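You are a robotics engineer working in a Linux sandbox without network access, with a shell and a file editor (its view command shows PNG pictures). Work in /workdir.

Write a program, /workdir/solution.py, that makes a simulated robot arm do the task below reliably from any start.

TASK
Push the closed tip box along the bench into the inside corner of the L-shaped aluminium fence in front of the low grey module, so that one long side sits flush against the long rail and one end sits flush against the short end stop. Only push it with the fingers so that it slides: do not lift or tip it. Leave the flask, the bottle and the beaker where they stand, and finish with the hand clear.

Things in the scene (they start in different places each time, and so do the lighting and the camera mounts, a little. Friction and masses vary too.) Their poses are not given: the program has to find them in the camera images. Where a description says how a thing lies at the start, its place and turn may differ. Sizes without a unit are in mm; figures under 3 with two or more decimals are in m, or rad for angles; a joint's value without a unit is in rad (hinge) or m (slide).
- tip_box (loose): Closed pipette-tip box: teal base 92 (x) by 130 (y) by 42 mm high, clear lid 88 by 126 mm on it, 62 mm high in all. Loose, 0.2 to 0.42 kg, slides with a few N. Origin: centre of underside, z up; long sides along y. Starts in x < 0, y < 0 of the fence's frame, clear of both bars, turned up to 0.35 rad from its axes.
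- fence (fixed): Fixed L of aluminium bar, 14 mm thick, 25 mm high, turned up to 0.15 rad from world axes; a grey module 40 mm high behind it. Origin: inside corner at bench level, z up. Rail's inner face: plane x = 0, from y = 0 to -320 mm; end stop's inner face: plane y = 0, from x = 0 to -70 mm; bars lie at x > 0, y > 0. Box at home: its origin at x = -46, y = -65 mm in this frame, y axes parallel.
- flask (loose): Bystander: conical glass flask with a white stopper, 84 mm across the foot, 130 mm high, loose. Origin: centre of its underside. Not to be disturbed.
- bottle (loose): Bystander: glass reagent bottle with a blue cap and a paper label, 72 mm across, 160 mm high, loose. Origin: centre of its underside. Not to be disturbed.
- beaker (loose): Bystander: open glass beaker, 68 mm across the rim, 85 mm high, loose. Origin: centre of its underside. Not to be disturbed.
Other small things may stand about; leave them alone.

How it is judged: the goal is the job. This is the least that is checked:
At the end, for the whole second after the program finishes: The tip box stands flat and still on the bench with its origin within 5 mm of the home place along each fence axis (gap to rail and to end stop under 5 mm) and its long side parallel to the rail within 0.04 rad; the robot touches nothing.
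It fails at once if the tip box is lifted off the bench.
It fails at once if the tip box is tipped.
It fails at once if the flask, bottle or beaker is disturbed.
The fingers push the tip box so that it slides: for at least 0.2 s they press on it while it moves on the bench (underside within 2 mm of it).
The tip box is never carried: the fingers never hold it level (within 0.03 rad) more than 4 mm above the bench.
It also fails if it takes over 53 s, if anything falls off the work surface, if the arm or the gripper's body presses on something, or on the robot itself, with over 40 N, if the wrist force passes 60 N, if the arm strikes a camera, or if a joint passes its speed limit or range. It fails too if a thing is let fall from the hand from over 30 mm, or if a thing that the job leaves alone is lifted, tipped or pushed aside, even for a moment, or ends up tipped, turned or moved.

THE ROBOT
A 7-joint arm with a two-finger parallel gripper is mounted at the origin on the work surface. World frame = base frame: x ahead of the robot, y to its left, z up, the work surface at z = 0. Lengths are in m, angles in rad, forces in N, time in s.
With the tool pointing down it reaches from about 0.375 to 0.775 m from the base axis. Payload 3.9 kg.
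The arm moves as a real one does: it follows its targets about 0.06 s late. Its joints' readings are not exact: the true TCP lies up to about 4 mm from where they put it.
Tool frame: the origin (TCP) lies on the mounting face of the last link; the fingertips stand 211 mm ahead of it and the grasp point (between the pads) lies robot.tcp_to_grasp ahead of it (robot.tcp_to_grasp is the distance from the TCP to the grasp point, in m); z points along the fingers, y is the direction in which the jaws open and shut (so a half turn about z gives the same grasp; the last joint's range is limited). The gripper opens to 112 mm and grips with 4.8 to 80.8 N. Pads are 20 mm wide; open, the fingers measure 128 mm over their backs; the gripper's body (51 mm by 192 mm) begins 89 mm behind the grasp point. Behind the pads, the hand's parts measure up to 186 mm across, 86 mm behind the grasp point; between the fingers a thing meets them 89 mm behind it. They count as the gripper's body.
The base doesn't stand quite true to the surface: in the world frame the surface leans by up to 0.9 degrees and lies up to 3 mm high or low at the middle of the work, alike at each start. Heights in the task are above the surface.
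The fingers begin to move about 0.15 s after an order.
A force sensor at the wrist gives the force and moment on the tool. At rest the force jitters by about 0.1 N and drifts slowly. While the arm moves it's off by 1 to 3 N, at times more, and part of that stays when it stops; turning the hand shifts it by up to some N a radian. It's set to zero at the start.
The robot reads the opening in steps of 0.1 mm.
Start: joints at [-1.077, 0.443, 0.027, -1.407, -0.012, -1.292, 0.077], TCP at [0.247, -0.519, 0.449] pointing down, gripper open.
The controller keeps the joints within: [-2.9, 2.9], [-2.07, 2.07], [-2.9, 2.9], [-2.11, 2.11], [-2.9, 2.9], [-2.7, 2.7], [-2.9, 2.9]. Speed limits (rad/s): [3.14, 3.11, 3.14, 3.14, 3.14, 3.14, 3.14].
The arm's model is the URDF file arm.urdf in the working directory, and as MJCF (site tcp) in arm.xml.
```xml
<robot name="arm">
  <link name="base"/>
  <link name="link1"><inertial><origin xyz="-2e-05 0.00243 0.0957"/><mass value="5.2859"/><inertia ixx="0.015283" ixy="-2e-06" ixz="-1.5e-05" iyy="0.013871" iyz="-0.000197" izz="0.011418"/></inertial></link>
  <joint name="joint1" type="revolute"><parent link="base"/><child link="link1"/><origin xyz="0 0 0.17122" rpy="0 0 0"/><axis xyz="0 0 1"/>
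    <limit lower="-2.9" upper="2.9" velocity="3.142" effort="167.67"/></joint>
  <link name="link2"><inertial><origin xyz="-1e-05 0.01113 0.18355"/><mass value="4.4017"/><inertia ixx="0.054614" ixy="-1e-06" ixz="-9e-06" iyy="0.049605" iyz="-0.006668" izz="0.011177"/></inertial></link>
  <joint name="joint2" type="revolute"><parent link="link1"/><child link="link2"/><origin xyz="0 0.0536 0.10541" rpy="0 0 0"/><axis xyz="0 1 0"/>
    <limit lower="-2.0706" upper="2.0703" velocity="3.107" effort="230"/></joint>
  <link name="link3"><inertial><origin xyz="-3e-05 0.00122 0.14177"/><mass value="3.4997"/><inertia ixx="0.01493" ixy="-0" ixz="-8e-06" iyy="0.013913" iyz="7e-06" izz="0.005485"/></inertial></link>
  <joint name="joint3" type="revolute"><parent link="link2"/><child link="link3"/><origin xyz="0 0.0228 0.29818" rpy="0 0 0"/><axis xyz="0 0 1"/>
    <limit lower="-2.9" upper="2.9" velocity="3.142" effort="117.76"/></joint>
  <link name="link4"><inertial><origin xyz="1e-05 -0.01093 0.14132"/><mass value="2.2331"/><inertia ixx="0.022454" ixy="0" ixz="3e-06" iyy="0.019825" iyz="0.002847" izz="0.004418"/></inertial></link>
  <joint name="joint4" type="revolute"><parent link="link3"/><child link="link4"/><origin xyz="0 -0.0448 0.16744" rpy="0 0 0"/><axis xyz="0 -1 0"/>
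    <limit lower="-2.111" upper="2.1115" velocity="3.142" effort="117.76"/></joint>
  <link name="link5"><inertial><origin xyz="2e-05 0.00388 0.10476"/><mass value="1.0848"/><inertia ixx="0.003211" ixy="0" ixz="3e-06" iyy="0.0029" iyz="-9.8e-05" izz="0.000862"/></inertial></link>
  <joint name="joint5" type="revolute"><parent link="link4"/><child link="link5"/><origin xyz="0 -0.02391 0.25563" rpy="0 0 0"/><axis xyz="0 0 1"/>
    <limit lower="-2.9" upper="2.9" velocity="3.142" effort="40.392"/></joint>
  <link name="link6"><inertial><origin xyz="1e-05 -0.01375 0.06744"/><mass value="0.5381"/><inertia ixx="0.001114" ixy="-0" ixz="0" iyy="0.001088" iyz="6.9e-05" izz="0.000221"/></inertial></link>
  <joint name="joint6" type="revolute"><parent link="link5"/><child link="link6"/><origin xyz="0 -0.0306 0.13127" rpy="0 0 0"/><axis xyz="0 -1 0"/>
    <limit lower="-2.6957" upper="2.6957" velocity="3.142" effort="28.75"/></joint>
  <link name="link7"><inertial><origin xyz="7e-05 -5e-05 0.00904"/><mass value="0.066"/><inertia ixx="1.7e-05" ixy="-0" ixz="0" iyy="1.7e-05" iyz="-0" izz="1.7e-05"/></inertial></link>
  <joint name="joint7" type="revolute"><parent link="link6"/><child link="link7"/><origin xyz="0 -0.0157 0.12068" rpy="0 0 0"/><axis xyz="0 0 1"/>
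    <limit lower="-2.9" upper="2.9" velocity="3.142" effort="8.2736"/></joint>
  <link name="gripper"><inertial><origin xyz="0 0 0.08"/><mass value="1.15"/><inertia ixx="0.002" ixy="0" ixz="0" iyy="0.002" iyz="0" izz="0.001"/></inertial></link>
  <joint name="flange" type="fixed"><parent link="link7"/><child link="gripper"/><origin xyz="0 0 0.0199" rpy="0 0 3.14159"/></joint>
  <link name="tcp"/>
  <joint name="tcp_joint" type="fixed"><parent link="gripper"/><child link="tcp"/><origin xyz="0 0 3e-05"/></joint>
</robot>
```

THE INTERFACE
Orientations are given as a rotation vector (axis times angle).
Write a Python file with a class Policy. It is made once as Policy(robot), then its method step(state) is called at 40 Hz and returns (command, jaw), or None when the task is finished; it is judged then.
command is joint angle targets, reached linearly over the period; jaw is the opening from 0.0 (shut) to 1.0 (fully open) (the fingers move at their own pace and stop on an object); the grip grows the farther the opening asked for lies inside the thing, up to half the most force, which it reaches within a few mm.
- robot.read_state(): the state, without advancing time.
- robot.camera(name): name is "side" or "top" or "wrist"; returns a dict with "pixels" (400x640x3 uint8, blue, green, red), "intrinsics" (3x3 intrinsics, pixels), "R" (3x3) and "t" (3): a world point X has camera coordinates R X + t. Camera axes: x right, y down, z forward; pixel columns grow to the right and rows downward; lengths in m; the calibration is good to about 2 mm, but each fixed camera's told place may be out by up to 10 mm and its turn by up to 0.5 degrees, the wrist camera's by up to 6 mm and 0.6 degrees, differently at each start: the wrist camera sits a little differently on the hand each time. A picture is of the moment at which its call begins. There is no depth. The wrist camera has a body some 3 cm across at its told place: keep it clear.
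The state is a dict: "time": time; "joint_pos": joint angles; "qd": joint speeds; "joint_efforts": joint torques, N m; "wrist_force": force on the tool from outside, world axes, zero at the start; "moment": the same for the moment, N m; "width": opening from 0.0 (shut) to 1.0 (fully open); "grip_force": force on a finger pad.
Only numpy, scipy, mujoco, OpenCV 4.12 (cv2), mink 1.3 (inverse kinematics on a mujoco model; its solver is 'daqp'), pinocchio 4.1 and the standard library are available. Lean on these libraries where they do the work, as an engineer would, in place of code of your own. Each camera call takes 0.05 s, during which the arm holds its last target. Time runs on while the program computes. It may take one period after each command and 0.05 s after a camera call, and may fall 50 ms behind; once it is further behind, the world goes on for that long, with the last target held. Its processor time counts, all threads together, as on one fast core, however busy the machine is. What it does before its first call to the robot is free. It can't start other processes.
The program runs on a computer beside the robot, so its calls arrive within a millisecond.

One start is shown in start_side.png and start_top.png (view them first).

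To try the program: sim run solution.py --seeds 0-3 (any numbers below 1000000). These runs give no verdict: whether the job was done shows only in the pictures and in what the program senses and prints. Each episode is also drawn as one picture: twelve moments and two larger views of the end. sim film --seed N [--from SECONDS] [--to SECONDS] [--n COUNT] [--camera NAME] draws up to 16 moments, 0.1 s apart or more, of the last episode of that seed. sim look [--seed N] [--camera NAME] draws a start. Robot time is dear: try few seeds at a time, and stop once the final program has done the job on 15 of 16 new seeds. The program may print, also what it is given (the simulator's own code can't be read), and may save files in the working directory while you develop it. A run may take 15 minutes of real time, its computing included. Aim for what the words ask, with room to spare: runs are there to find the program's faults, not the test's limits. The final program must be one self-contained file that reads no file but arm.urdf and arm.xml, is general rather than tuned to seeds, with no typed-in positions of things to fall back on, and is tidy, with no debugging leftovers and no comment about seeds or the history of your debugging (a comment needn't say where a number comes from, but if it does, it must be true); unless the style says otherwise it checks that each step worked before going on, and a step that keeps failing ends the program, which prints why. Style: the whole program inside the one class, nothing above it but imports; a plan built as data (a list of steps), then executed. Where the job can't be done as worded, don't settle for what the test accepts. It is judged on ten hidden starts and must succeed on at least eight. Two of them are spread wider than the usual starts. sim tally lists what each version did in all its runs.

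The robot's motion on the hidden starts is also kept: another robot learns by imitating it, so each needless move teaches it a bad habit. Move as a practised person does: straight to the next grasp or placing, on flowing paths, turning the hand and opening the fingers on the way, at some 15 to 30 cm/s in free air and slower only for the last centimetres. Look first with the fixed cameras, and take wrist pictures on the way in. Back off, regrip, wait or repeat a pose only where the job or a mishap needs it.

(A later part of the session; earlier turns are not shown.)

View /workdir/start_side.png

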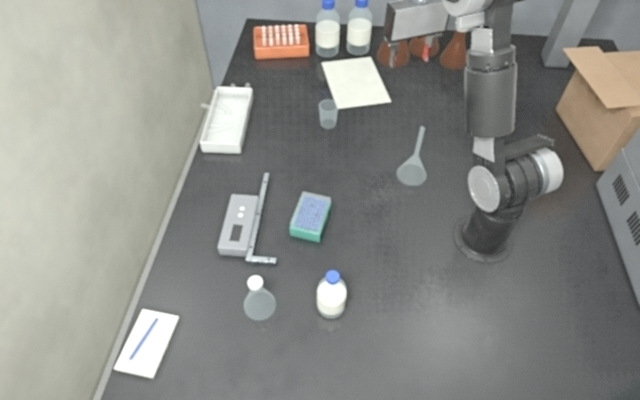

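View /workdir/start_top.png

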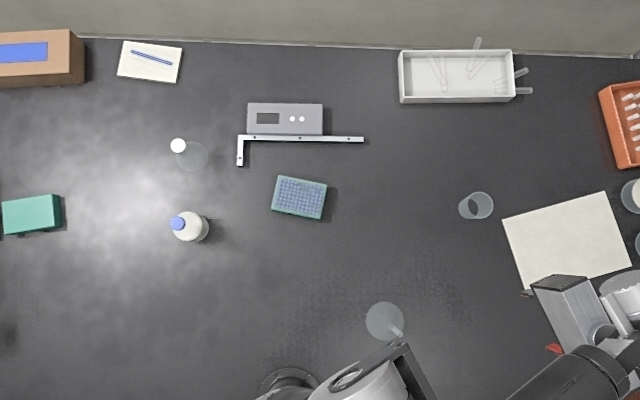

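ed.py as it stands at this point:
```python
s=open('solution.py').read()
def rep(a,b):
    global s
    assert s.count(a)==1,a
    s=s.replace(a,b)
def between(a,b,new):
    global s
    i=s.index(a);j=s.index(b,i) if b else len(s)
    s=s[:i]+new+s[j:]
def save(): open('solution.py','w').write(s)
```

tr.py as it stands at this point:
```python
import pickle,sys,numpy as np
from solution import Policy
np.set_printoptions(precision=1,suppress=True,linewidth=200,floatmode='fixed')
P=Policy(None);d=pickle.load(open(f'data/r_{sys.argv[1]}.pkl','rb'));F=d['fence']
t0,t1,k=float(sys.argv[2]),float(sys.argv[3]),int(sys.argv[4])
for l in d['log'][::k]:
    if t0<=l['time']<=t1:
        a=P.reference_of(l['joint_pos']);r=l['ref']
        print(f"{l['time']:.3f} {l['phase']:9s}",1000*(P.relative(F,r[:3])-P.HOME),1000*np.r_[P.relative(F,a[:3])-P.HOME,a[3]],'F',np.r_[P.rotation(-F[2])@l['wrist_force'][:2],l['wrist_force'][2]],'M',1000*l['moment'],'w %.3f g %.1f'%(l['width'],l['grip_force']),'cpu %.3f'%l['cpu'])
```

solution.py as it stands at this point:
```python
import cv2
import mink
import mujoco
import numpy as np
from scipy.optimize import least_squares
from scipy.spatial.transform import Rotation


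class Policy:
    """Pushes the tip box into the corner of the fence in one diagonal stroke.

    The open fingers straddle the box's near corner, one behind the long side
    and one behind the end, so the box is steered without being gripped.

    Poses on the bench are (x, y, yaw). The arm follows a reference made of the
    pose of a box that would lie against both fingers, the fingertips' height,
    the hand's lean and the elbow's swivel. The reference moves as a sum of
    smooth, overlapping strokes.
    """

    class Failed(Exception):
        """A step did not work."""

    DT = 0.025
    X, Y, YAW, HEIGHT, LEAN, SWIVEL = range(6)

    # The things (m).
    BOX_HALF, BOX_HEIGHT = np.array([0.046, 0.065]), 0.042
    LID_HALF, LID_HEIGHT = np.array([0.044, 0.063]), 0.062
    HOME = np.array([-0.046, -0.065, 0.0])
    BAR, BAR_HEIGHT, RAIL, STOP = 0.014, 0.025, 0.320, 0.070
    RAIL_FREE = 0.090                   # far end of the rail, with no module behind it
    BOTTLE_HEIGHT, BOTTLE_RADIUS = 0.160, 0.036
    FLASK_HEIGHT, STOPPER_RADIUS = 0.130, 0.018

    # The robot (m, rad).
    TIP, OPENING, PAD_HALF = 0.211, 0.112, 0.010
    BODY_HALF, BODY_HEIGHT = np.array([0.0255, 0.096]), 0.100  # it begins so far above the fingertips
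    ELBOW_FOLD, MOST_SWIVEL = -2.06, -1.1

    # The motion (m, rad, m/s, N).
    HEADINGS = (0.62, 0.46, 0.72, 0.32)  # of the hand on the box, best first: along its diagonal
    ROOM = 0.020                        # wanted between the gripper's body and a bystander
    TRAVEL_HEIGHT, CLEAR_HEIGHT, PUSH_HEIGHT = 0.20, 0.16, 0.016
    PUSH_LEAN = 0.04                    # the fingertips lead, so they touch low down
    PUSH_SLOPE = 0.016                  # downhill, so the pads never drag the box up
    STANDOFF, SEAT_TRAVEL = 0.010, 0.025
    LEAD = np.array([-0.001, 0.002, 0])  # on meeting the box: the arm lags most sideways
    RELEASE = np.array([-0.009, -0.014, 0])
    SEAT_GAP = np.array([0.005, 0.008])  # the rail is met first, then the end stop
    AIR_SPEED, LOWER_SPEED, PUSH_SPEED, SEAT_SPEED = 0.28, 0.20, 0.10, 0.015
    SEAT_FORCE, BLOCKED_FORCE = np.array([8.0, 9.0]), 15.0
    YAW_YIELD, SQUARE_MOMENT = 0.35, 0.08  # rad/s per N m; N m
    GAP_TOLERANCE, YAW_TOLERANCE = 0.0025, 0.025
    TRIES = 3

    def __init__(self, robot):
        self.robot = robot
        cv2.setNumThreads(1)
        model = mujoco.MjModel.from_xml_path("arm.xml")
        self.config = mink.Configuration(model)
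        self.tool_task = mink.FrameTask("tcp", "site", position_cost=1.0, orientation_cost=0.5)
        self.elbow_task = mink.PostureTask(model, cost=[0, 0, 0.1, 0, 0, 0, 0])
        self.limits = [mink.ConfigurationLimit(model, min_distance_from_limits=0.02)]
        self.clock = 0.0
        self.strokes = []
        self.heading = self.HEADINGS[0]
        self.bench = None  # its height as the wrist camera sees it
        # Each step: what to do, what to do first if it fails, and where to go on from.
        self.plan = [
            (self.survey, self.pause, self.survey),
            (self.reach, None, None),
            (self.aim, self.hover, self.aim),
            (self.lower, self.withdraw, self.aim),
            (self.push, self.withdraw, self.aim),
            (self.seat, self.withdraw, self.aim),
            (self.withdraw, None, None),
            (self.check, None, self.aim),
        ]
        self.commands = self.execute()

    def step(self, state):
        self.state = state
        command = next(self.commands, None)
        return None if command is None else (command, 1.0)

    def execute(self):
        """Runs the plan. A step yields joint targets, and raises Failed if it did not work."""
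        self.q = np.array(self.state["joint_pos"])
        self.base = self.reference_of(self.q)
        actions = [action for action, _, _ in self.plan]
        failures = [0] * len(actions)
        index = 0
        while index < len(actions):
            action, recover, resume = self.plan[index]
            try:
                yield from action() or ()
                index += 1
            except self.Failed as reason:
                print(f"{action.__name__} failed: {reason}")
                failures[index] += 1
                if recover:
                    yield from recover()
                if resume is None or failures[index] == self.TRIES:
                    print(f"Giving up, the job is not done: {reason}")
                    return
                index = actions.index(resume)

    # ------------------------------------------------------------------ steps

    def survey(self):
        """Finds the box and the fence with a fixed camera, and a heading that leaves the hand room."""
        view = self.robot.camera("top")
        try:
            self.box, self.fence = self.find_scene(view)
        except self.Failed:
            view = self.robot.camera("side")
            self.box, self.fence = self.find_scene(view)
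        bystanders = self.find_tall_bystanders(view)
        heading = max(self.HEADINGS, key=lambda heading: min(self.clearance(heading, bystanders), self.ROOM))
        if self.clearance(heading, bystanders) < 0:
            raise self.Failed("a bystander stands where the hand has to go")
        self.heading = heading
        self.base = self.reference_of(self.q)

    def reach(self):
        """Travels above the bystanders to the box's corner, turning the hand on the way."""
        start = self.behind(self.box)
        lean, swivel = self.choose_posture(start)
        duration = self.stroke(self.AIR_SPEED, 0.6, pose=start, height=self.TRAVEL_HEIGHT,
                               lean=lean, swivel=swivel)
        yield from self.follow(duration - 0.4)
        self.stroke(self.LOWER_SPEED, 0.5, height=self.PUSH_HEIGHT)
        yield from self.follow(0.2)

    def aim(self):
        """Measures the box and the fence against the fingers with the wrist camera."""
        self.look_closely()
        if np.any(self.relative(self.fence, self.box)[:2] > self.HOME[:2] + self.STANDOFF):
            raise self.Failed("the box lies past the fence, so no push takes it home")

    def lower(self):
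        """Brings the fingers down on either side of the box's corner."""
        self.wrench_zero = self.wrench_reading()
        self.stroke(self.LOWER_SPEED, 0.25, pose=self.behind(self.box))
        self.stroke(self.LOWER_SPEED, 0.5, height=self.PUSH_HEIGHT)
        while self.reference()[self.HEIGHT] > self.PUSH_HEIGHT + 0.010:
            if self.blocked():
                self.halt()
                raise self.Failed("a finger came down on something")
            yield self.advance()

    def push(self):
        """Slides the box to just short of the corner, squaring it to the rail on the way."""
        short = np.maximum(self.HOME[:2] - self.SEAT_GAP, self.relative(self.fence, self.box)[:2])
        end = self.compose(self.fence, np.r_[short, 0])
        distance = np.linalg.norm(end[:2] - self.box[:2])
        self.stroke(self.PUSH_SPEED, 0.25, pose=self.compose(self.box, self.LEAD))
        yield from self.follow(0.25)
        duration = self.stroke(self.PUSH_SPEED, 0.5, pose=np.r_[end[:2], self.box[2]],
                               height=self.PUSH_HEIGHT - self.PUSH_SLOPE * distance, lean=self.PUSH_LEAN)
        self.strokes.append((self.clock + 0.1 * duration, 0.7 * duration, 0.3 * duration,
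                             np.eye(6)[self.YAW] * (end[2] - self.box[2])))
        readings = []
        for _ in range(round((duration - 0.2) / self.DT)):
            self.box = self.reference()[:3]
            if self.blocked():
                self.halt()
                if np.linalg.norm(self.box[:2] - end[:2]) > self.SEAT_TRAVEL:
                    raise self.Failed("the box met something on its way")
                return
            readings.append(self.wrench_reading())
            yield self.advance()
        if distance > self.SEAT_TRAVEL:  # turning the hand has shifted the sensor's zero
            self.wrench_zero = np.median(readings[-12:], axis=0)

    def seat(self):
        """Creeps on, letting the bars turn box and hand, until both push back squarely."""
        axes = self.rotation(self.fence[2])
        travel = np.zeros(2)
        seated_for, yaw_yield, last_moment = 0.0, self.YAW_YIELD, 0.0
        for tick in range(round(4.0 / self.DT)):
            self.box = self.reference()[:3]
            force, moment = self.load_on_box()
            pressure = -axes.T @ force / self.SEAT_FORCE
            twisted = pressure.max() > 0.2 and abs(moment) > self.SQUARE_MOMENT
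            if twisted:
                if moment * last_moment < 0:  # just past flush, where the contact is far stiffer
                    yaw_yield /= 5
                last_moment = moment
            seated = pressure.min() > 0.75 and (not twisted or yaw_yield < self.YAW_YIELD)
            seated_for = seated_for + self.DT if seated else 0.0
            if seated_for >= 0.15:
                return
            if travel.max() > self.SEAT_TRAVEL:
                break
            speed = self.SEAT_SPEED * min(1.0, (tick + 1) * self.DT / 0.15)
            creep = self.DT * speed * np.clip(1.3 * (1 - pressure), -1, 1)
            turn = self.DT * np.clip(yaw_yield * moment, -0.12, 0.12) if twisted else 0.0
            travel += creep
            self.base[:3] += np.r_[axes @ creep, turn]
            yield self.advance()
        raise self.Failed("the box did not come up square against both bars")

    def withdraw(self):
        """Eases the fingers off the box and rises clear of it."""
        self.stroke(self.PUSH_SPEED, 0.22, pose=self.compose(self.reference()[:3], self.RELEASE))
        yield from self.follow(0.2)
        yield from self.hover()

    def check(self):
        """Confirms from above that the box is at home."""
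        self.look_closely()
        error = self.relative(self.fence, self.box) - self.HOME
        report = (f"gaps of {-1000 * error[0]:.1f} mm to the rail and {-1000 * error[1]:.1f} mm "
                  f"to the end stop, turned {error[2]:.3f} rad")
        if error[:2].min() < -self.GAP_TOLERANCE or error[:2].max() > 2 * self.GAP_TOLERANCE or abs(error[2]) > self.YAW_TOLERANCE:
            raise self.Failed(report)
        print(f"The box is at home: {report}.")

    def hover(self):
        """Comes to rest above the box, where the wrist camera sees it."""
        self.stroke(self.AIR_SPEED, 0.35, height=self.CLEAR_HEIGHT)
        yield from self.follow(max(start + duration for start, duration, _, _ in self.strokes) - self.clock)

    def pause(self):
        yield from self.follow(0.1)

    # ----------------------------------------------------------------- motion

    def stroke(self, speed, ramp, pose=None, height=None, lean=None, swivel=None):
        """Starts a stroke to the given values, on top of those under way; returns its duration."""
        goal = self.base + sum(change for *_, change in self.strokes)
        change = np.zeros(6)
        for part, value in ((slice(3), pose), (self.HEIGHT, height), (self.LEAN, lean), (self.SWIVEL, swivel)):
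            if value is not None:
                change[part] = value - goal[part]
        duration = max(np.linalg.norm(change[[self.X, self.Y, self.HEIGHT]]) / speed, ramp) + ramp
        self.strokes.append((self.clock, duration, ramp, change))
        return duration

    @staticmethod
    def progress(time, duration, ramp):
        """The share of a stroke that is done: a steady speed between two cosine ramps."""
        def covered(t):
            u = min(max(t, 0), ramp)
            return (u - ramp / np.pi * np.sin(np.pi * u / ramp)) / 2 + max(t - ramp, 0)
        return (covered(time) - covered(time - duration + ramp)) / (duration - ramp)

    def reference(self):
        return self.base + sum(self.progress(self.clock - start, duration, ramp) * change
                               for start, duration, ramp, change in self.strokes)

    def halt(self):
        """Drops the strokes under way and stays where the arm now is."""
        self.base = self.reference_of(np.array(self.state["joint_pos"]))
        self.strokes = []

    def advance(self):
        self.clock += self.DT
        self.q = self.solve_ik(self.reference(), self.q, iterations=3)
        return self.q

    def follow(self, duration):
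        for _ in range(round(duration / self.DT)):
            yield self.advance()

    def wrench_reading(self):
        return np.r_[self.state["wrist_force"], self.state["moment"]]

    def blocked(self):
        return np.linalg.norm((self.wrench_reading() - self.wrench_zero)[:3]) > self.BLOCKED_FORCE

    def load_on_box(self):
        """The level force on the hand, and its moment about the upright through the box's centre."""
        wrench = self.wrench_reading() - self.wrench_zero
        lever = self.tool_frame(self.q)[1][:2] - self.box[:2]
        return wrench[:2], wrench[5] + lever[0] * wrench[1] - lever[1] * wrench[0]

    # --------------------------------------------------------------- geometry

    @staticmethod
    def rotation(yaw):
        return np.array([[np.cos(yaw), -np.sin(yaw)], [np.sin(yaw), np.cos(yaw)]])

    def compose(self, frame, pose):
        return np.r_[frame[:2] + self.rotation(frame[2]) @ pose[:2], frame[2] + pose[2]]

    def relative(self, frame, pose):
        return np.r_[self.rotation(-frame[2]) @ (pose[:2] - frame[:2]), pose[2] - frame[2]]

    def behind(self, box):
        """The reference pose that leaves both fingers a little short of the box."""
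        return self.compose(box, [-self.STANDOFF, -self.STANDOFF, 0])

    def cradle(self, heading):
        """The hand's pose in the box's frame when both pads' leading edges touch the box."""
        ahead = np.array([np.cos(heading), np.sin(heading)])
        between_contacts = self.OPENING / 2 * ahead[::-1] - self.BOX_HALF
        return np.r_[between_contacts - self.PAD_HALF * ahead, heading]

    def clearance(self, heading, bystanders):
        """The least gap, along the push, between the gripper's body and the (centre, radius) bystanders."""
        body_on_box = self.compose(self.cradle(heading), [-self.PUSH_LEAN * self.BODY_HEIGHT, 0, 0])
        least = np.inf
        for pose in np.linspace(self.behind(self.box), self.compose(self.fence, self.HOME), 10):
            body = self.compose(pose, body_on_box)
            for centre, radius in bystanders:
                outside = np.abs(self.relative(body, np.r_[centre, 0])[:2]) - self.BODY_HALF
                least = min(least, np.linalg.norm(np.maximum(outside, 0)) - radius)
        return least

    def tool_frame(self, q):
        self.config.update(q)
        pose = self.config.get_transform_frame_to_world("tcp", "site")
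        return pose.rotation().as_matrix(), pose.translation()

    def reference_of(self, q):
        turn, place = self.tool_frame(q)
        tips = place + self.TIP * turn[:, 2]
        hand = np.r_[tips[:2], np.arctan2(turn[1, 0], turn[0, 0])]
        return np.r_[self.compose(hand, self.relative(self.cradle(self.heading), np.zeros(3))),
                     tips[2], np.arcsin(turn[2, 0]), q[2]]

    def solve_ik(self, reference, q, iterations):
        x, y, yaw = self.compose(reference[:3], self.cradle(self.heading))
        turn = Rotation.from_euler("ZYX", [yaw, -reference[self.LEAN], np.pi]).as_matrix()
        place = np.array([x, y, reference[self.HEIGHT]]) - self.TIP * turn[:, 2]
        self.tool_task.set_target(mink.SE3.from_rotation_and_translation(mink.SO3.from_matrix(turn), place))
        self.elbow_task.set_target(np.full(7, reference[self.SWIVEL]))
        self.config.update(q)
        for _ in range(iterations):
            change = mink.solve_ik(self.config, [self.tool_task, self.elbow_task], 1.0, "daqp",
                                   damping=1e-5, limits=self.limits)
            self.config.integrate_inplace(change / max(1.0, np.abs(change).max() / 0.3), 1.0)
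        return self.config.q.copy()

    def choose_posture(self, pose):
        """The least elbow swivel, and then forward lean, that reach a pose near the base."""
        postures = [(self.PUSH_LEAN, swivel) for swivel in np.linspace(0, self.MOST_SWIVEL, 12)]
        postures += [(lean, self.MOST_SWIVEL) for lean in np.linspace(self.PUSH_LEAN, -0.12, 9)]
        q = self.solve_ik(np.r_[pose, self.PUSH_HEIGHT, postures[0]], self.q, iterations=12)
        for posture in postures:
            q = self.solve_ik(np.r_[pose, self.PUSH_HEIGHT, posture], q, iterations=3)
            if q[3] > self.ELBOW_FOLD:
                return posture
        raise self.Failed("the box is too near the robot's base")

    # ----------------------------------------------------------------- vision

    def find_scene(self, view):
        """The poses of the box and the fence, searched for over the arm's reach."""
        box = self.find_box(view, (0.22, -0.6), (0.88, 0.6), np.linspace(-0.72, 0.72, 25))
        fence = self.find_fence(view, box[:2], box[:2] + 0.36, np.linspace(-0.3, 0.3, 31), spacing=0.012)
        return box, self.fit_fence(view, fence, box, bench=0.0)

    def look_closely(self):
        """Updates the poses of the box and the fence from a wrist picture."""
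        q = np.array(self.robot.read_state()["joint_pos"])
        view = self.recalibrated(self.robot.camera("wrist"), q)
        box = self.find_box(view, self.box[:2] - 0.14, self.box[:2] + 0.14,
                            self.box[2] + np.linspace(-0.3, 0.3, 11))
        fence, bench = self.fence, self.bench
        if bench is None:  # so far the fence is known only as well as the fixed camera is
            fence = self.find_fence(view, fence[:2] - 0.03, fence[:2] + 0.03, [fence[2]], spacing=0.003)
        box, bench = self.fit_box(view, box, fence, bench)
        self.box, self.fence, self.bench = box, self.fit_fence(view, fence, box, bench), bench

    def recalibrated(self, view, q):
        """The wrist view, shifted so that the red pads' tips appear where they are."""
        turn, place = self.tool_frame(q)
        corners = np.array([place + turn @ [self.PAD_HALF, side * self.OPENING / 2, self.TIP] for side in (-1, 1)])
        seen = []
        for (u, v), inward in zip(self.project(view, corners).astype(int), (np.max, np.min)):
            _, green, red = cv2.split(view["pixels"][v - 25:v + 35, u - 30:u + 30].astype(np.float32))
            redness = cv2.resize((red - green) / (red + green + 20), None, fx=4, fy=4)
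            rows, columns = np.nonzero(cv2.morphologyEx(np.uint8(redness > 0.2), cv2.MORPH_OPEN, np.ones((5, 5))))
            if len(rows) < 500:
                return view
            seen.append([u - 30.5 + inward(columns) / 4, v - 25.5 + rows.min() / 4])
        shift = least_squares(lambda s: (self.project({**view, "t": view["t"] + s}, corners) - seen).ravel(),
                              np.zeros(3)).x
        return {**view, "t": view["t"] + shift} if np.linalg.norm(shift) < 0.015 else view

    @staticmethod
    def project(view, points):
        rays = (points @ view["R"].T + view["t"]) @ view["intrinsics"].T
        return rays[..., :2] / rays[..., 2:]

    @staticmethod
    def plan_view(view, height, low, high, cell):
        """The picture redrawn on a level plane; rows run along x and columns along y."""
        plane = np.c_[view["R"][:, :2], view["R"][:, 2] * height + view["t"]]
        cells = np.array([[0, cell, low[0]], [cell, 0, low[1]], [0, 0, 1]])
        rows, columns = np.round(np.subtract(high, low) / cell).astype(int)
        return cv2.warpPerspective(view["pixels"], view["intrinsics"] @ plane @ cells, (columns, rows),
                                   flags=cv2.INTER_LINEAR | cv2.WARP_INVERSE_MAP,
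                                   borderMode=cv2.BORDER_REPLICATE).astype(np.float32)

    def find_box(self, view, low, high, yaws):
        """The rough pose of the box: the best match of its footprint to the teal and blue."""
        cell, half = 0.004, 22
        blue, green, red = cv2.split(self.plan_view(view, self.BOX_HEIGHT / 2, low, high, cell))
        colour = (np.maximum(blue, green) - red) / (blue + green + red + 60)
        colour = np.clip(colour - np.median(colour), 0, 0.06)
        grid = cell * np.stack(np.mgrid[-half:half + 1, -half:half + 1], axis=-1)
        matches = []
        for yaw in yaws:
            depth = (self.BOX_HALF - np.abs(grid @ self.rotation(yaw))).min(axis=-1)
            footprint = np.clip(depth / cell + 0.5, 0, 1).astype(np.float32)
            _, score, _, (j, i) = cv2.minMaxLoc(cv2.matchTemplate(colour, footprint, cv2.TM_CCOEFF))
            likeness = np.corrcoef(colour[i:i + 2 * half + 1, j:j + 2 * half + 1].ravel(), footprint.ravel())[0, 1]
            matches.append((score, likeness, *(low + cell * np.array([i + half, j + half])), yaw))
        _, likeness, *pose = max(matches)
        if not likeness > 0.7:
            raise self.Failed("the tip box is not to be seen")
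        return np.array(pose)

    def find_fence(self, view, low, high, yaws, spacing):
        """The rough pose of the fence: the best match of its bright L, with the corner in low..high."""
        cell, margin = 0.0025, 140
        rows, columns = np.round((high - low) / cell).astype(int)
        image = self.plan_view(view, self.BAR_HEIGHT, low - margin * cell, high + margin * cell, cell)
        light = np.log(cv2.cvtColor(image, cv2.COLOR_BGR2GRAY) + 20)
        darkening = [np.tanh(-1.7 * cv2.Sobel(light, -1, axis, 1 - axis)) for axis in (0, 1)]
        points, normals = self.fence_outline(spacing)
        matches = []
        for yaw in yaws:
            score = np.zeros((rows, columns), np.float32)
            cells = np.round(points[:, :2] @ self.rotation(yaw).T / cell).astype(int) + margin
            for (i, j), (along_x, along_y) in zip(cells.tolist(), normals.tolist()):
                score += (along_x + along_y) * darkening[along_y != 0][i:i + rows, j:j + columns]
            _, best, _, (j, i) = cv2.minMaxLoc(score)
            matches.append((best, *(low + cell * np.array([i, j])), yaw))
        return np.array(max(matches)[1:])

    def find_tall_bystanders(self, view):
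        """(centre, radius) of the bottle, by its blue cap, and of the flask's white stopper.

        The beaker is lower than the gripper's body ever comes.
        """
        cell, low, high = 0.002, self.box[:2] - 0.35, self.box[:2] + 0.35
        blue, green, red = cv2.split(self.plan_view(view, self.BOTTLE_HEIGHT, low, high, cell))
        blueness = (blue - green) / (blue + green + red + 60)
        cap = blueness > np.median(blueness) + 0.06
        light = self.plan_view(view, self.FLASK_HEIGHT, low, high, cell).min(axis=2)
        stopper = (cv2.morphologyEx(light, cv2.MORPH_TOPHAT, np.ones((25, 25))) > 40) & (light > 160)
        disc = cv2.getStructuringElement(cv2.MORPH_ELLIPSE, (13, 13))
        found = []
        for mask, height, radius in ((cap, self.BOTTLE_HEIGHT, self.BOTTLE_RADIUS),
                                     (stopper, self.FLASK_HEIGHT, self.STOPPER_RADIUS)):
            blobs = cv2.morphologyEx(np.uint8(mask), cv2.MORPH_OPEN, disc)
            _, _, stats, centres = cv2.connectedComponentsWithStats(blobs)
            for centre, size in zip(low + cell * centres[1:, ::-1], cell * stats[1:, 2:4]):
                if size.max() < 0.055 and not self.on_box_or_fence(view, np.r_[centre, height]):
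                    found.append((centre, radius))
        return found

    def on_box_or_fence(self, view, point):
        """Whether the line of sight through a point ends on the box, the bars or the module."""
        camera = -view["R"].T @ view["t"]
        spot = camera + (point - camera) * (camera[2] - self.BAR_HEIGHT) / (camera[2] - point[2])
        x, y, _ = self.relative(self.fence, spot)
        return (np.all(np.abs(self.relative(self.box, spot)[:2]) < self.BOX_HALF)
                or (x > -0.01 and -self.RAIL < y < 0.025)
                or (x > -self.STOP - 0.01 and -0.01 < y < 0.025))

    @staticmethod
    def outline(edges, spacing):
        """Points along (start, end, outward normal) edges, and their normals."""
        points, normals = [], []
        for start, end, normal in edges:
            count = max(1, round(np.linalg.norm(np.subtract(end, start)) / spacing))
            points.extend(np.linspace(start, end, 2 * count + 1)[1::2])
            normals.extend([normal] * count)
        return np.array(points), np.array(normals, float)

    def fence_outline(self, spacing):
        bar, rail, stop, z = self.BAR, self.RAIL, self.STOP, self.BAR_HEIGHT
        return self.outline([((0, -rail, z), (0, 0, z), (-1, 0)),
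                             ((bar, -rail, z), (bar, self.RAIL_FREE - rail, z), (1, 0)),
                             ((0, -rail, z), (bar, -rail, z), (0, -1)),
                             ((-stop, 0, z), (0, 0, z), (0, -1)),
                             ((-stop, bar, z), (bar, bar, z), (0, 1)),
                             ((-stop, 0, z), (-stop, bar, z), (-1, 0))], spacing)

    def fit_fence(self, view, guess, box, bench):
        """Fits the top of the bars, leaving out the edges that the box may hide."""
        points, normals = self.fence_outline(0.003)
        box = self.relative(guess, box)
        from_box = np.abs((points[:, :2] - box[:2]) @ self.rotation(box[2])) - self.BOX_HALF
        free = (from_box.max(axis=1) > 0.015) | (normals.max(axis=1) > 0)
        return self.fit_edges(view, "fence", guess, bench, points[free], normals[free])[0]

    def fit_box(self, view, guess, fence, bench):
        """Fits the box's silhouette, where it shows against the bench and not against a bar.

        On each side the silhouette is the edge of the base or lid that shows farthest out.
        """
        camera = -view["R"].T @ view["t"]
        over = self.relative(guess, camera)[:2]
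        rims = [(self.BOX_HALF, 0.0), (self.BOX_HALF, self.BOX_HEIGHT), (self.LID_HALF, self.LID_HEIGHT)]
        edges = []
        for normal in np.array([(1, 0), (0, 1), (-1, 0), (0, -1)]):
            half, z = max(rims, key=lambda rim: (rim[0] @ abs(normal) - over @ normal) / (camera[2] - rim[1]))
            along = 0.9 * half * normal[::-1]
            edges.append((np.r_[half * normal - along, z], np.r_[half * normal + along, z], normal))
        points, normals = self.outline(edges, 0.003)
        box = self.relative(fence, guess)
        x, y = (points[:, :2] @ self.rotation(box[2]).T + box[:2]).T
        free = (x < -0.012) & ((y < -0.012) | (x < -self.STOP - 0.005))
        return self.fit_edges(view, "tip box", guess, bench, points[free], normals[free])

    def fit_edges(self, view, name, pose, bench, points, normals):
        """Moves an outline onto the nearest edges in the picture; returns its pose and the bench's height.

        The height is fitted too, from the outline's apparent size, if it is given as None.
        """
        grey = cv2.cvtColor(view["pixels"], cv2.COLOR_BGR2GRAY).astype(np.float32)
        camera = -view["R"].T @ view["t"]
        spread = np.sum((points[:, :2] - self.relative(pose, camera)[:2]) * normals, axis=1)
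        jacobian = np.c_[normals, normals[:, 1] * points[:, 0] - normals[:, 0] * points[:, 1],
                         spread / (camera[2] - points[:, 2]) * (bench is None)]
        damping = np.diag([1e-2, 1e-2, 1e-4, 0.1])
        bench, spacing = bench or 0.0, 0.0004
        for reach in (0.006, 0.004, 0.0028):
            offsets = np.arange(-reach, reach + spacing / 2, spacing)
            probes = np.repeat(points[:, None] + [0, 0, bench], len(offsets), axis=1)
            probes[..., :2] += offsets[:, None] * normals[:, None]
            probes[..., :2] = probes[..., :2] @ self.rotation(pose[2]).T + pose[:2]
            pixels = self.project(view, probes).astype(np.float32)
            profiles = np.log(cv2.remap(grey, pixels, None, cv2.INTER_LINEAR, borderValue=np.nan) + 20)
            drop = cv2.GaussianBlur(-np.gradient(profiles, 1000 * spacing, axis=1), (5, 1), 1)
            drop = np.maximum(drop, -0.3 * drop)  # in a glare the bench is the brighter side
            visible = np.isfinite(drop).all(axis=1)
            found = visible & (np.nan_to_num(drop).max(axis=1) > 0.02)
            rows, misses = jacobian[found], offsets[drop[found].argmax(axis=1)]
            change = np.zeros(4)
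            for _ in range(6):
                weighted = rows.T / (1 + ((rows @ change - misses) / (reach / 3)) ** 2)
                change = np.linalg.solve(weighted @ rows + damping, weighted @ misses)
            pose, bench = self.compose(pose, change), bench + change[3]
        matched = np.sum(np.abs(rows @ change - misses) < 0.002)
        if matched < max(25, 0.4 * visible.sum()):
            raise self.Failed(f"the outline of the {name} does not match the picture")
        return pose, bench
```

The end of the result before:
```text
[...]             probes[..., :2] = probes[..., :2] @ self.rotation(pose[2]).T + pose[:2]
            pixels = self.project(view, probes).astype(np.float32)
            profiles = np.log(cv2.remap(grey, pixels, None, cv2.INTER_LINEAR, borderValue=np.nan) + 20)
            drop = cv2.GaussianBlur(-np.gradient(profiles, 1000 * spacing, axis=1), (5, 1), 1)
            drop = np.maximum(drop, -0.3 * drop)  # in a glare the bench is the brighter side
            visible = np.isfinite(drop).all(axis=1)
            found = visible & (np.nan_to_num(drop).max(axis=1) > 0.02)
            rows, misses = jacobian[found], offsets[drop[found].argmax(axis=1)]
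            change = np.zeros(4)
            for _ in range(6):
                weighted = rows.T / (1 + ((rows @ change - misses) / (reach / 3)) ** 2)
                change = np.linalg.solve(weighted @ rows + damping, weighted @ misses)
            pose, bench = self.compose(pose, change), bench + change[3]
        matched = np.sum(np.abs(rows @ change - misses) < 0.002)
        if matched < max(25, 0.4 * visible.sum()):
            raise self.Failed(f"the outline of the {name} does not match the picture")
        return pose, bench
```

```bash
cd /workdir; export OMP_NUM_THREADS=1 OPENBLAS_NUM_THREADS=1
python - <<'E'
from ed import *
between("    # The things (m).","    def __init__",'''    # The things (m).
    BOX_HALF, BOX_HEIGHT = np.array([0.046, 0.065]), 0.042
    LID_HALF, LID_HEIGHT = np.array([0.044, 0.063]), 0.062
    HOME = np.array([-0.046, -0.065, 0.0])
    BAR, BAR_HEIGHT, RAIL, STOP = 0.014, 0.025, 0.320, 0.070
    RAIL_FREE = 0.090                        # far end of the rail, with no module behind it
    BOTTLE_HEIGHT, BOTTLE_RADIUS = 0.160, 0.036
    FLASK_HEIGHT, STOPPER_RADIUS = 0.130, 0.018

    # The robot (m, rad).
    TIP, OPENING, PAD_HALF = 0.211, 0.112, 0.010
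    BODY_HALF = np.array([0.0255, 0.096])
    BODY_HEIGHT = 0.100                      # from the fingertips up to the gripper's body
    ELBOW_FOLD, MOST_SWIVEL = -2.06, -1.1

    # The motion (m, rad, s, N).
    HEADINGS = (0.62, 0.46, 0.72, 0.32)      # of the hand on the box, in order of preference
    ROOM = 0.020                             # wanted between the gripper's body and a bystander
    TRAVEL_HEIGHT, CLEAR_HEIGHT, PUSH_HEIGHT = 0.20, 0.16, 0.016
    PUSH_LEAN = 0.04                         # the fingertips lead, so they touch low down
    PUSH_SLOPE = 0.016                       # downhill, lest the pads drag the box upwards
    STANDOFF = 0.010                         # between fingers and box on the way down
    LEAD = np.array([-0.001, 0.002, 0])      # on meeting the box, as the arm lags most sideways
    RELEASE = np.array([-0.009, -0.014, 0])  # back from the box before rising
    SEAT_GAP = np.array([0.005, 0.008])      # the rail is met first, then the end stop
    SEAT_TRAVEL, SEAT_TIME = 0.025, 4.0
    AIR_SPEED, LOWER_SPEED, PUSH_SPEED, SEAT_SPEED = 0.28, 0.20, 0.10, 0.015
    TURN_SPEED = 1.3
    SEAT_FORCE = np.array([7.0, 10.0])       # on the rail and on the end stop
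    BLOCKED_FORCE = 15.0
    YAW_YIELD = 0.35                         # rad/s for each N m on the box
    SQUARE_MOMENT = 0.08
    GAP_TOLERANCE, YAW_TOLERANCE = 0.0025, 0.025
    TRIES = 3

''')
rep("round(4.0 / self.DT)","round(self.SEAT_TIME / self.DT)")
rep("""        duration = max(np.linalg.norm(change[[self.X, self.Y, self.HEIGHT]]) / speed, ramp) + ramp
""","""        distance = np.linalg.norm(change[[self.X, self.Y, self.HEIGHT]])
        duration = ramp + max(distance / speed, abs(change[self.YAW]) / self.TURN_SPEED, ramp)
""")
rep("""        if error[:2].min() < -self.GAP_TOLERANCE or error[:2].max() > 2 * self.GAP_TOLERANCE or abs(error[2]) > self.YAW_TOLERANCE:
""","""        closed = -self.GAP_TOLERANCE < error[:2].min() and error[:2].max() < 2 * self.GAP_TOLERANCE
        if not closed or abs(error[2]) > self.YAW_TOLERANCE:
""")
rep("""    def pause(self):
""","""    def pause(self):
        \"\"\"Holds still before another look.\"\"\"
""")
rep("""            rows, columns = np.nonzero(cv2.morphologyEx(np.uint8(redness > 0.2), cv2.MORPH_OPEN, np.ones((5, 5))))
""","""            pad = cv2.morphologyEx(np.uint8(redness > 0.2), cv2.MORPH_OPEN, np.ones((5, 5)))
            rows, columns = np.nonzero(pad)
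""")
rep("""        corners = np.array([place + turn @ [self.PAD_HALF, side * self.OPENING / 2, self.TIP] for side in (-1, 1)])
""","""        corners = place + [turn @ [self.PAD_HALF, side * self.OPENING / 2, self.TIP] for side in (-1, 1)]
""")
rep("""            likeness = np.corrcoef(colour[i:i + 2 * half + 1, j:j + 2 * half + 1].ravel(), footprint.ravel())[0, 1]
""","""            patch = colour[i:i + 2 * half + 1, j:j + 2 * half + 1]
            likeness = np.corrcoef(patch.ravel(), footprint.ravel())[0, 1]
""")
save()
E
cat solution.py hook.py | sed 's/-2.06, -1.1/-2.06, -0.3/' > devlean.py; sim run devlean.py --seeds 11; python tr.py 4726 2.8 7.2 4 | cut -c1-110
```

```text
seed 11: ran (9.45 s)
  peaks (forces smoothed over 0.04 s; joint_speed as a share of its limit): {'wrist_N': 13.34, 'joint_speed': 0.28}
  printed:
    The box is at home: gaps of 0.2 mm to the rail and -1.3 mm to the end stop, turned -0.006 rad.
    saved 4726
seed 11 drawn, picture: /workdir/pics/film_34_11.png
1 run
2.800 lower     [-143.2  -75.0 -280.5] [-145.0  -75.8 -284.8  191.3] F [5.0 0.6 1.8] M [ 35.8 -92.7  -7.9] w 0
2.900 lower     [-136.7  -75.7 -272.0] [-139.7  -72.8 -273.8  177.7] F [2.7 2.4 1.2] M [ 62.6 -66.5  -7.5] w 0
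3.000 lower     [-130.2  -76.4 -263.7] [-133.4  -72.3 -262.3  158.7] F [2.8 2.8 0.5] M [  23.0 -102.6   -0.1] 
3.100 lower     [-127.6  -76.7 -260.3] [-127.4  -73.0 -255.5  138.0] F [4.2 0.8 1.2] M [   8.1 -151.5    0.1] 
3.200 lower     [-127.5  -76.7 -260.2] [-125.4  -73.4 -253.4  117.6] F [ 2.6  0.9 -0.2] M [  18.3 -124.4    8.
3.300 lower     [-127.5  -76.7 -260.2] [-125.6  -73.2 -252.8   97.7] F [ 3.0  1.8 -0.9] M [ 20.7 -95.6  -1.4] 
3.400 lower     [-127.5  -76.7 -260.2] [-125.5  -73.0 -252.5   77.8] F [ 2.8  2.6 -0.8] M [  13.3 -100.5   -3.
3.500 lower     [-127.5  -76.7 -260.2] [-125.4  -72.9 -252.4   57.9] F [3.2 1.1 1.1] M [  18.3 -103.6    1.3] 
3.600 lower     [-127.5  -76.7 -260.2] [-125.6  -73.0 -252.6   39.6] F [ 2.9  1.2 -0.3] M [  22.7 -101.0   -2.
3.700 push      [-127.2  -76.5 -260.2] [-126.0  -73.3 -253.0   26.1] F [ 2.0  2.9 -0.4] M [  31.7 -113.7    2.
3.800 push      [-124.8  -74.6 -260.2] [-126.3  -73.8 -255.0   18.6] F [ 3.3  2.0 -1.4] M [  21.4 -157.9    2.
3.900 push      [-120.4  -71.1 -260.2] [-126.4  -73.7 -257.4   15.5] F [ 1.9  1.7 -1.4] M [ 0.6 30.1  3.7] w 0
4.000 push      [-116.2  -68.0 -260.2] [-119.4  -71.0 -259.1   15.7] F [3.9 2.3 0.1] M [ 11.2 -92.5  15.7] w 0
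4.100 push      [-112.7  -65.9 -260.0] [-114.8  -68.9 -261.9   15.9] F [ 2.5  1.2 -0.6] M [-1.1 14.6  3.0] w 0
4.200 push      [-107.5  -63.2 -256.1] [-111.2  -67.3 -262.9   15.8] F [ 1.2  1.1 -0.7] M [-83.8 102.3   5.0] 
4.300 push      [-100.0  -59.4 -243.1] [-105.8  -64.4 -259.5   16.0] F [ 1.5  1.4 -2.5] M [-75.3  63.2  -4.6] 
4.400 push      [ -91.2  -54.9 -218.6] [ -98.3  -59.7 -241.5   15.9] F [ 2.5  1.9 -0.3] M [-62.2  51.7  -4.1] 
4.500 push      [ -82.3  -50.3 -184.4] [ -90.1  -54.6 -212.7   15.7] F [1.7 0.9 0.3] M [-79.5  73.7  -6.2] w 0
4.600 push      [ -73.4  -45.8 -145.7] [ -81.6  -49.8 -176.5   15.5] F [0.9 2.2 1.0] M [-69.0 122.0  -6.3] w 0
4.700 push      [ -64.5  -41.2 -106.6] [ -72.7  -44.9 -136.9   15.3] F [1.1 1.4 0.3] M [-80.1 137.0  -6.9] w 0
4.800 push      [-55.6 -36.7 -67.8] [-64.0 -39.6 -96.3  15.2] F [1.4 2.1 1.3] M [-89.9 147.9 -14.3] w 0.999 g 
4.900 push      [-46.7 -32.1 -33.3] [-55.5 -34.0 -56.0  15.0] F [1.1 2.0 1.0] M [-108.0  169.8   -2.1] w 0.999
5.000 push      [-37.8 -27.6  -8.3] [-46.9 -28.1 -21.1  14.8] F [ 2.1 -0.0  1.3] M [-82.8 191.9  -0.2] w 0.999
5.100 push      [-28.9 -23.0   5.2] [-38.0 -23.2   1.9  14.6] F [0.3 2.1 2.1] M [-44.5 212.3   8.9] w 0.999 g 
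5.200 push      [-20.2 -18.6   9.4] [-28.3 -19.4  11.4  14.4] F [1.7 2.6 0.9] M [-36.9 220.3  16.7] w 0.999 g 
5.300 push      [-13.2 -15.0   9.6] [-19.1 -16.2  12.3  14.3] F [1.5 1.5 1.5] M [-41.0 209.1  14.6] w 0.999 g 
5.400 push      [ -8.6 -12.7   9.6] [-12.1 -13.7  11.0  14.1] F [1.9 2.1 1.8] M [-43.2 198.5   8.6] w 0.999 g 
5.500 seat      [ -6.1 -11.1   9.6] [ -8.0 -12.1  10.0  13.9] F [1.8 2.0 1.3] M [-51.5 240.0  16.1] w 0.999 g 
5.600 seat      [-4.4 -9.5  9.6] [ -5.2 -10.9   9.9  14.0] F [1.1 1.6 0.7] M [-43.8 237.0   8.9] w 0.999 g 0.6
5.700 seat      [-2.9 -8.0  9.6] [-2.5 -9.9 10.1 14.1] F [ 1.2  1.1 -0.0] M [-16.6 231.2   5.8] w 0.999 g 0.5 
5.800 seat      [-1.6 -6.5 14.8] [-1.9 -9.3  9.1 13.9] F [-1.4 -0.3  2.9] M [-194.3  960.7  241.8] w 0.999 g 1
5.900 seat      [-0.8 -5.1 23.9] [-1.6 -8.6 12.1 13.8] F [-3.2  0.1  4.6] M [ -62.8 1400.0  359.6] w 0.999 g 2
6.000 seat      [-0.4 -3.7 33.4] [-1.3 -8.0 20.4 13.8] F [-4.6 -1.2  5.6] M [-249.9 1733.0  296.3] w 0.999 g 3
6.100 seat      [-0.4 -2.6 33.0] [-1.2 -7.6 24.5 13.7] F [-5.9 -1.9  7.3] M [-450.4 1929.0   14.5] w 0.999 g 4
6.200 seat      [-0.4 -1.4 31.6] [-1.2 -6.7 26.0 13.7] F [-5.2 -1.2  5.6] M [-449.7 1741.5 -150.7] w 0.999 g 4
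6.300 seat      [-0.4 -0.2 30.4] [-1.2 -5.5 25.0 13.7] F [-5.9 -1.8  5.9] M [-450.7 1936.9   -4.8] w 0.999 g 4
6.400 seat      [-0.4  0.9 30.2] [-1.2 -4.2 24.4 13.7] F [-5.3 -1.5  5.3] M [-412.1 1810.8   68.3] w 0.999 g 4
6.500 seat      [-0.4  2.1 30.2] [-1.1 -3.0 24.3 13.7] F [-5.7 -1.4  5.2] M [-421.7 1805.5   88.3] w 0.999 g 4
6.600 seat      [-0.3  3.3 30.2] [-1.1 -1.8 24.3 13.7] F [-5.3 -1.1  5.3] M [-414.0 1776.9   92.6] w 0.999 g 4
6.700 seat      [-0.3  4.6 30.2] [-1.1 -0.5 24.2 13.6] F [-5.3 -1.2  4.9] M [-424.5 1797.8   98.2] w 0.999 g 4
6.800 seat      [-0.2  5.9 30.2] [-1.1  0.8 24.2 13.6] F [-5.3 -1.3  4.9] M [-451.2 1827.8  109.5] w 0.999 g 4
6.900 seat      [-0.2  6.9 30.2] [-1.1  1.8 23.9 13.6] F [-5.2 -5.6  6.3] M [-1351.0  1911.6    73.7] w 0.999 
7.000 seat      [-0.1  7.2 30.5] [-1.1  1.8 23.2 13.6] F [-5.3 -5.6  6.6] M [-1368.6  1956.8   171.2] w 0.999 
7.100 withdraw  [-0.7  6.2 30.5] [-1.1  1.8 23.1 13.6] F [-5.7 -6.0  6.8] M [-1409.6  1981.6   204.7] w 0.999 
7.200 withdraw  [-3.6  1.4 30.5] [-1.1  1.8 23.2 13.6] F [-4.5 -5.4  7.7] M [-1317.7  1777.0   128.9] w 0.999
```

```bash
cd /workdir; sim run solution.py --seeds 5000-5007 | tee f1.txt; sim run solution.py --seeds 5008-5015 | tee f2.txt
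```

```text
seed 5000: ran (8.7 s)
  peaks (forces smoothed over 0.04 s; joint_speed as a share of its limit): {'wrist_N': 13.27, 'joint_speed': 0.19}
  printed:
    The box is at home: gaps of -0.0 mm to the rail and -0.7 mm to the end stop, turned -0.006 rad.
seed 5001: ran (9.15 s)
  peaks (forces smoothed over 0.04 s; joint_speed as a share of its limit): {'wrist_N': 12.99, 'joint_speed': 0.22}
  printed:
    The box is at home: gaps of -1.8 mm to the rail and -3.3 mm to the end stop, turned -0.007 rad.
seed 5002: ran (8.92 s)
  peaks (forces smoothed over 0.04 s; joint_speed as a share of its limit): {'wrist_N': 12.65, 'joint_speed': 0.19}
  printed:
    The box is at home: gaps of 0.1 mm to the rail and -0.8 mm to the end stop, turned -0.006 rad.
seed 5003: ran (9.0 s)
  peaks (forces smoothed over 0.04 s; joint_speed as a share of its limit): {'wrist_N': 11.89, 'joint_speed': 0.19}
  printed:
    The box is at home: gaps of 0.1 mm to the rail and -0.7 mm to the end stop, turned -0.006 rad.
seed 5004: ran (8.62 s)
  peaks (forces smoothed over 0.04 s; joint_speed as a share of its limit): {'wrist_N': 11.55, 'joint_speed': 0.23}
  printed:
    The box is at home: gaps of -0.4 mm to the rail and -0.9 mm to the end stop, turned -0.006 rad.
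seed 5005: ran (8.57 s)
  peaks (forces smoothed over 0.04 s; joint_speed as a share of its limit): {'wrist_N': 15.04, 'joint_speed': 0.29}
  printed:
    The box is at home: gaps of -0.2 mm to the rail and -0.8 mm to the end stop, turned -0.005 rad.
seed 5006: ran (8.92 s)
  peaks (forces smoothed over 0.04 s; joint_speed as a share of its limit): {'wrist_N': 12.4, 'joint_speed': 0.19}
  printed:
    The box is at home: gaps of 0.1 mm to the rail and -0.6 mm to the end stop, turned -0.006 rad.
seed 5007: ran (9.07 s)
  peaks (forces smoothed over 0.04 s; joint_speed as a share of its limit): {'wrist_N': 12.81, 'joint_speed': 0.3}
  printed:
    The box is at home: gaps of 0.3 mm to the rail and -0.6 mm to the end stop, turned -0.002 rad.
seed 5000 drawn, picture: /workdir/pics/film_42_5000.png
seed 5001 drawn, picture: /workdir/pics/film_42_5001.png
seed 5002 drawn, picture: /workdir/pics/film_42_5002.png
seed 5003 drawn, picture: /workdir/pics/film_42_5003.png
seed 5004 drawn, picture: /workdir/pics/film_42_5004.png
seed 5005 drawn, picture: /workdir/pics/film_42_5005.png
seed 5006 drawn, picture: /workdir/pics/film_42_5006.png
seed 5007 drawn, picture: /workdir/pics/film_42_5007.png
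8 run
seed 5008: ran (16.05 s)
  peaks (forces smoothed over 0.04 s; joint_speed as a share of its limit): {'wrist_N': 12.46, 'joint_speed': 0.19}
  printed:
    seat failed: the box did not come up square against both bars
    check failed: gaps of 0.7 mm to the rail and -11.0 mm to the end stop, turned -0.007 rad
    aim failed: the box lies past the fence, so no push takes it home
    aim failed: the box lies past the fence, so no push takes it home
    aim failed: the box lies past the fence, so no push takes it home
    Giving up, the job is not done: the box lies past the fence, so no push takes it home
seed 5009: ran (9.17 s)
  peaks (forces smoothed over 0.04 s; joint_speed as a share of its limit): {'wrist_N': 13.69, 'joint_speed': 0.25}
  printed:
    The box is at home: gaps of -0.3 mm to the rail and -0.6 mm to the end stop, turned -0.011 rad.
seed 5010: ran (8.57 s)
  peaks (forces smoothed over 0.04 s; joint_speed as a share of its limit): {'wrist_N': 14.78, 'joint_speed': 0.27}
  printed:
    The box is at home: gaps of -0.3 mm to the rail and -0.8 mm to the end stop, turned -0.006 rad.
seed 5011: ran (8.64 s, 0.07 s of it while the program computed)
  peaks (forces smoothed over 0.04 s; joint_speed as a share of its limit): {'wrist_N': 12.63, 'joint_speed': 0.3}
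  printed:
    The box is at home: gaps of 0.1 mm to the rail and -0.7 mm to the end stop, turned -0.006 rad.
seed 5012: ran (8.92 s)
  peaks (forces smoothed over 0.04 s; joint_speed as a share of its limit): {'wrist_N': 13.38, 'joint_speed': 0.2}
  printed:
    The box is at home: gaps of -0.4 mm to the rail and -1.2 mm to the end stop, turned -0.005 rad.
seed 5013: ran (9.27 s)
  peaks (forces smoothed over 0.04 s; joint_speed as a share of its limit): {'wrist_N': 14.12, 'joint_speed': 0.21}
  printed:
    The box is at home: gaps of -0.0 mm to the rail and -0.9 mm to the end stop, turned -0.009 rad.
seed 5014: ran (8.67 s)
  peaks (forces smoothed over 0.04 s; joint_speed as a share of its limit): {'wrist_N': 12.31, 'joint_speed': 0.2}
  printed:
    The box is at home: gaps of -0.2 mm to the rail and -1.7 mm to the end stop, turned -0.005 rad.
seed 5015: ran (8.67 s)
  peaks (forces smoothed over 0.04 s; joint_speed as a share of its limit): {'wrist_N': 13.41, 'joint_speed': 0.18}
  printed:
    The box is at home: gaps of -0.3 mm to the rail and -0.4 mm to the end stop, turned -0.010 rad.
seed 5008 drawn, picture: /workdir/pics/film_50_5008.png
seed 5009 drawn, picture: /workdir/pics/film_50_5009.png
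seed 5010 drawn, picture: /workdir/pics/film_50_5010.png
seed 5011 drawn, picture: /workdir/pics/film_50_5011.png
seed 5012 drawn, picture: /workdir/pics/film_50_5012.png
seed 5013 drawn, picture: /workdir/pics/film_50_5013.png
seed 5014 drawn, picture: /workdir/pics/film_50_5014.png
seed 5015 drawn, picture: /workdir/pics/film_50_5015.png
8 run
```

View /workdir/pics/film_50_5008.png

```bash
cd /workdir; cat solution.py hook.py > dev.py; sim run dev.py --seeds 5008; sim run dev.py --seeds 5001
```

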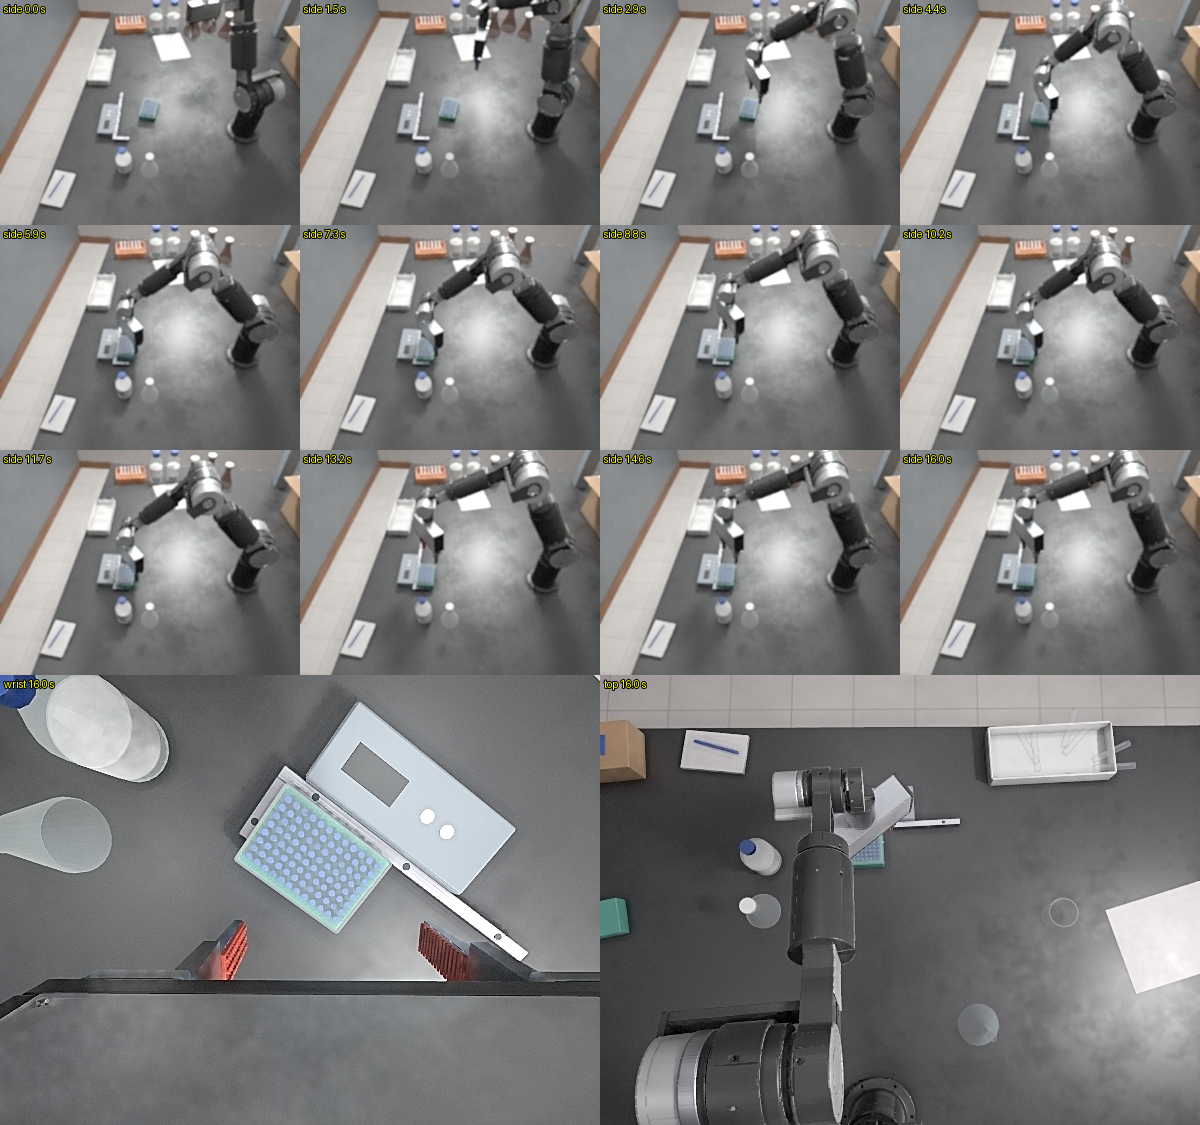

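```text
seed 5008: ran (16.05 s)
  peaks (forces smoothed over 0.04 s; joint_speed as a share of its limit): {'wrist_N': 12.46, 'joint_speed': 0.19}
  printed:
    seat failed: the box did not come up square against both bars
    check failed: gaps of 0.7 mm to the rail and -11.0 mm to the end stop, turned -0.007 rad
    aim failed: the box lies past the fence, so no push takes it home
    aim failed: the box lies past the fence, so no push takes it home
    aim failed: the box lies past the fence, so no push takes it home
    Giving up, the job is not done: the box lies past the fence, so no push takes it home
    saved 5473
seed 5008 drawn, picture: /workdir/pics/film_51_5008.png
1 run
seed 5001: ran (9.15 s)
  peaks (forces smoothed over 0.04 s; joint_speed as a share of its limit): {'wrist_N': 12.99, 'joint_speed': 0.22}
  printed:
    The box is at home: gaps of -1.8 mm to the rail and -3.3 mm to the end stop, turned -0.007 rad.
    saved 4330
seed 5001 drawn, picture: /workdir/pics/film_52_5001.png
1 run
```

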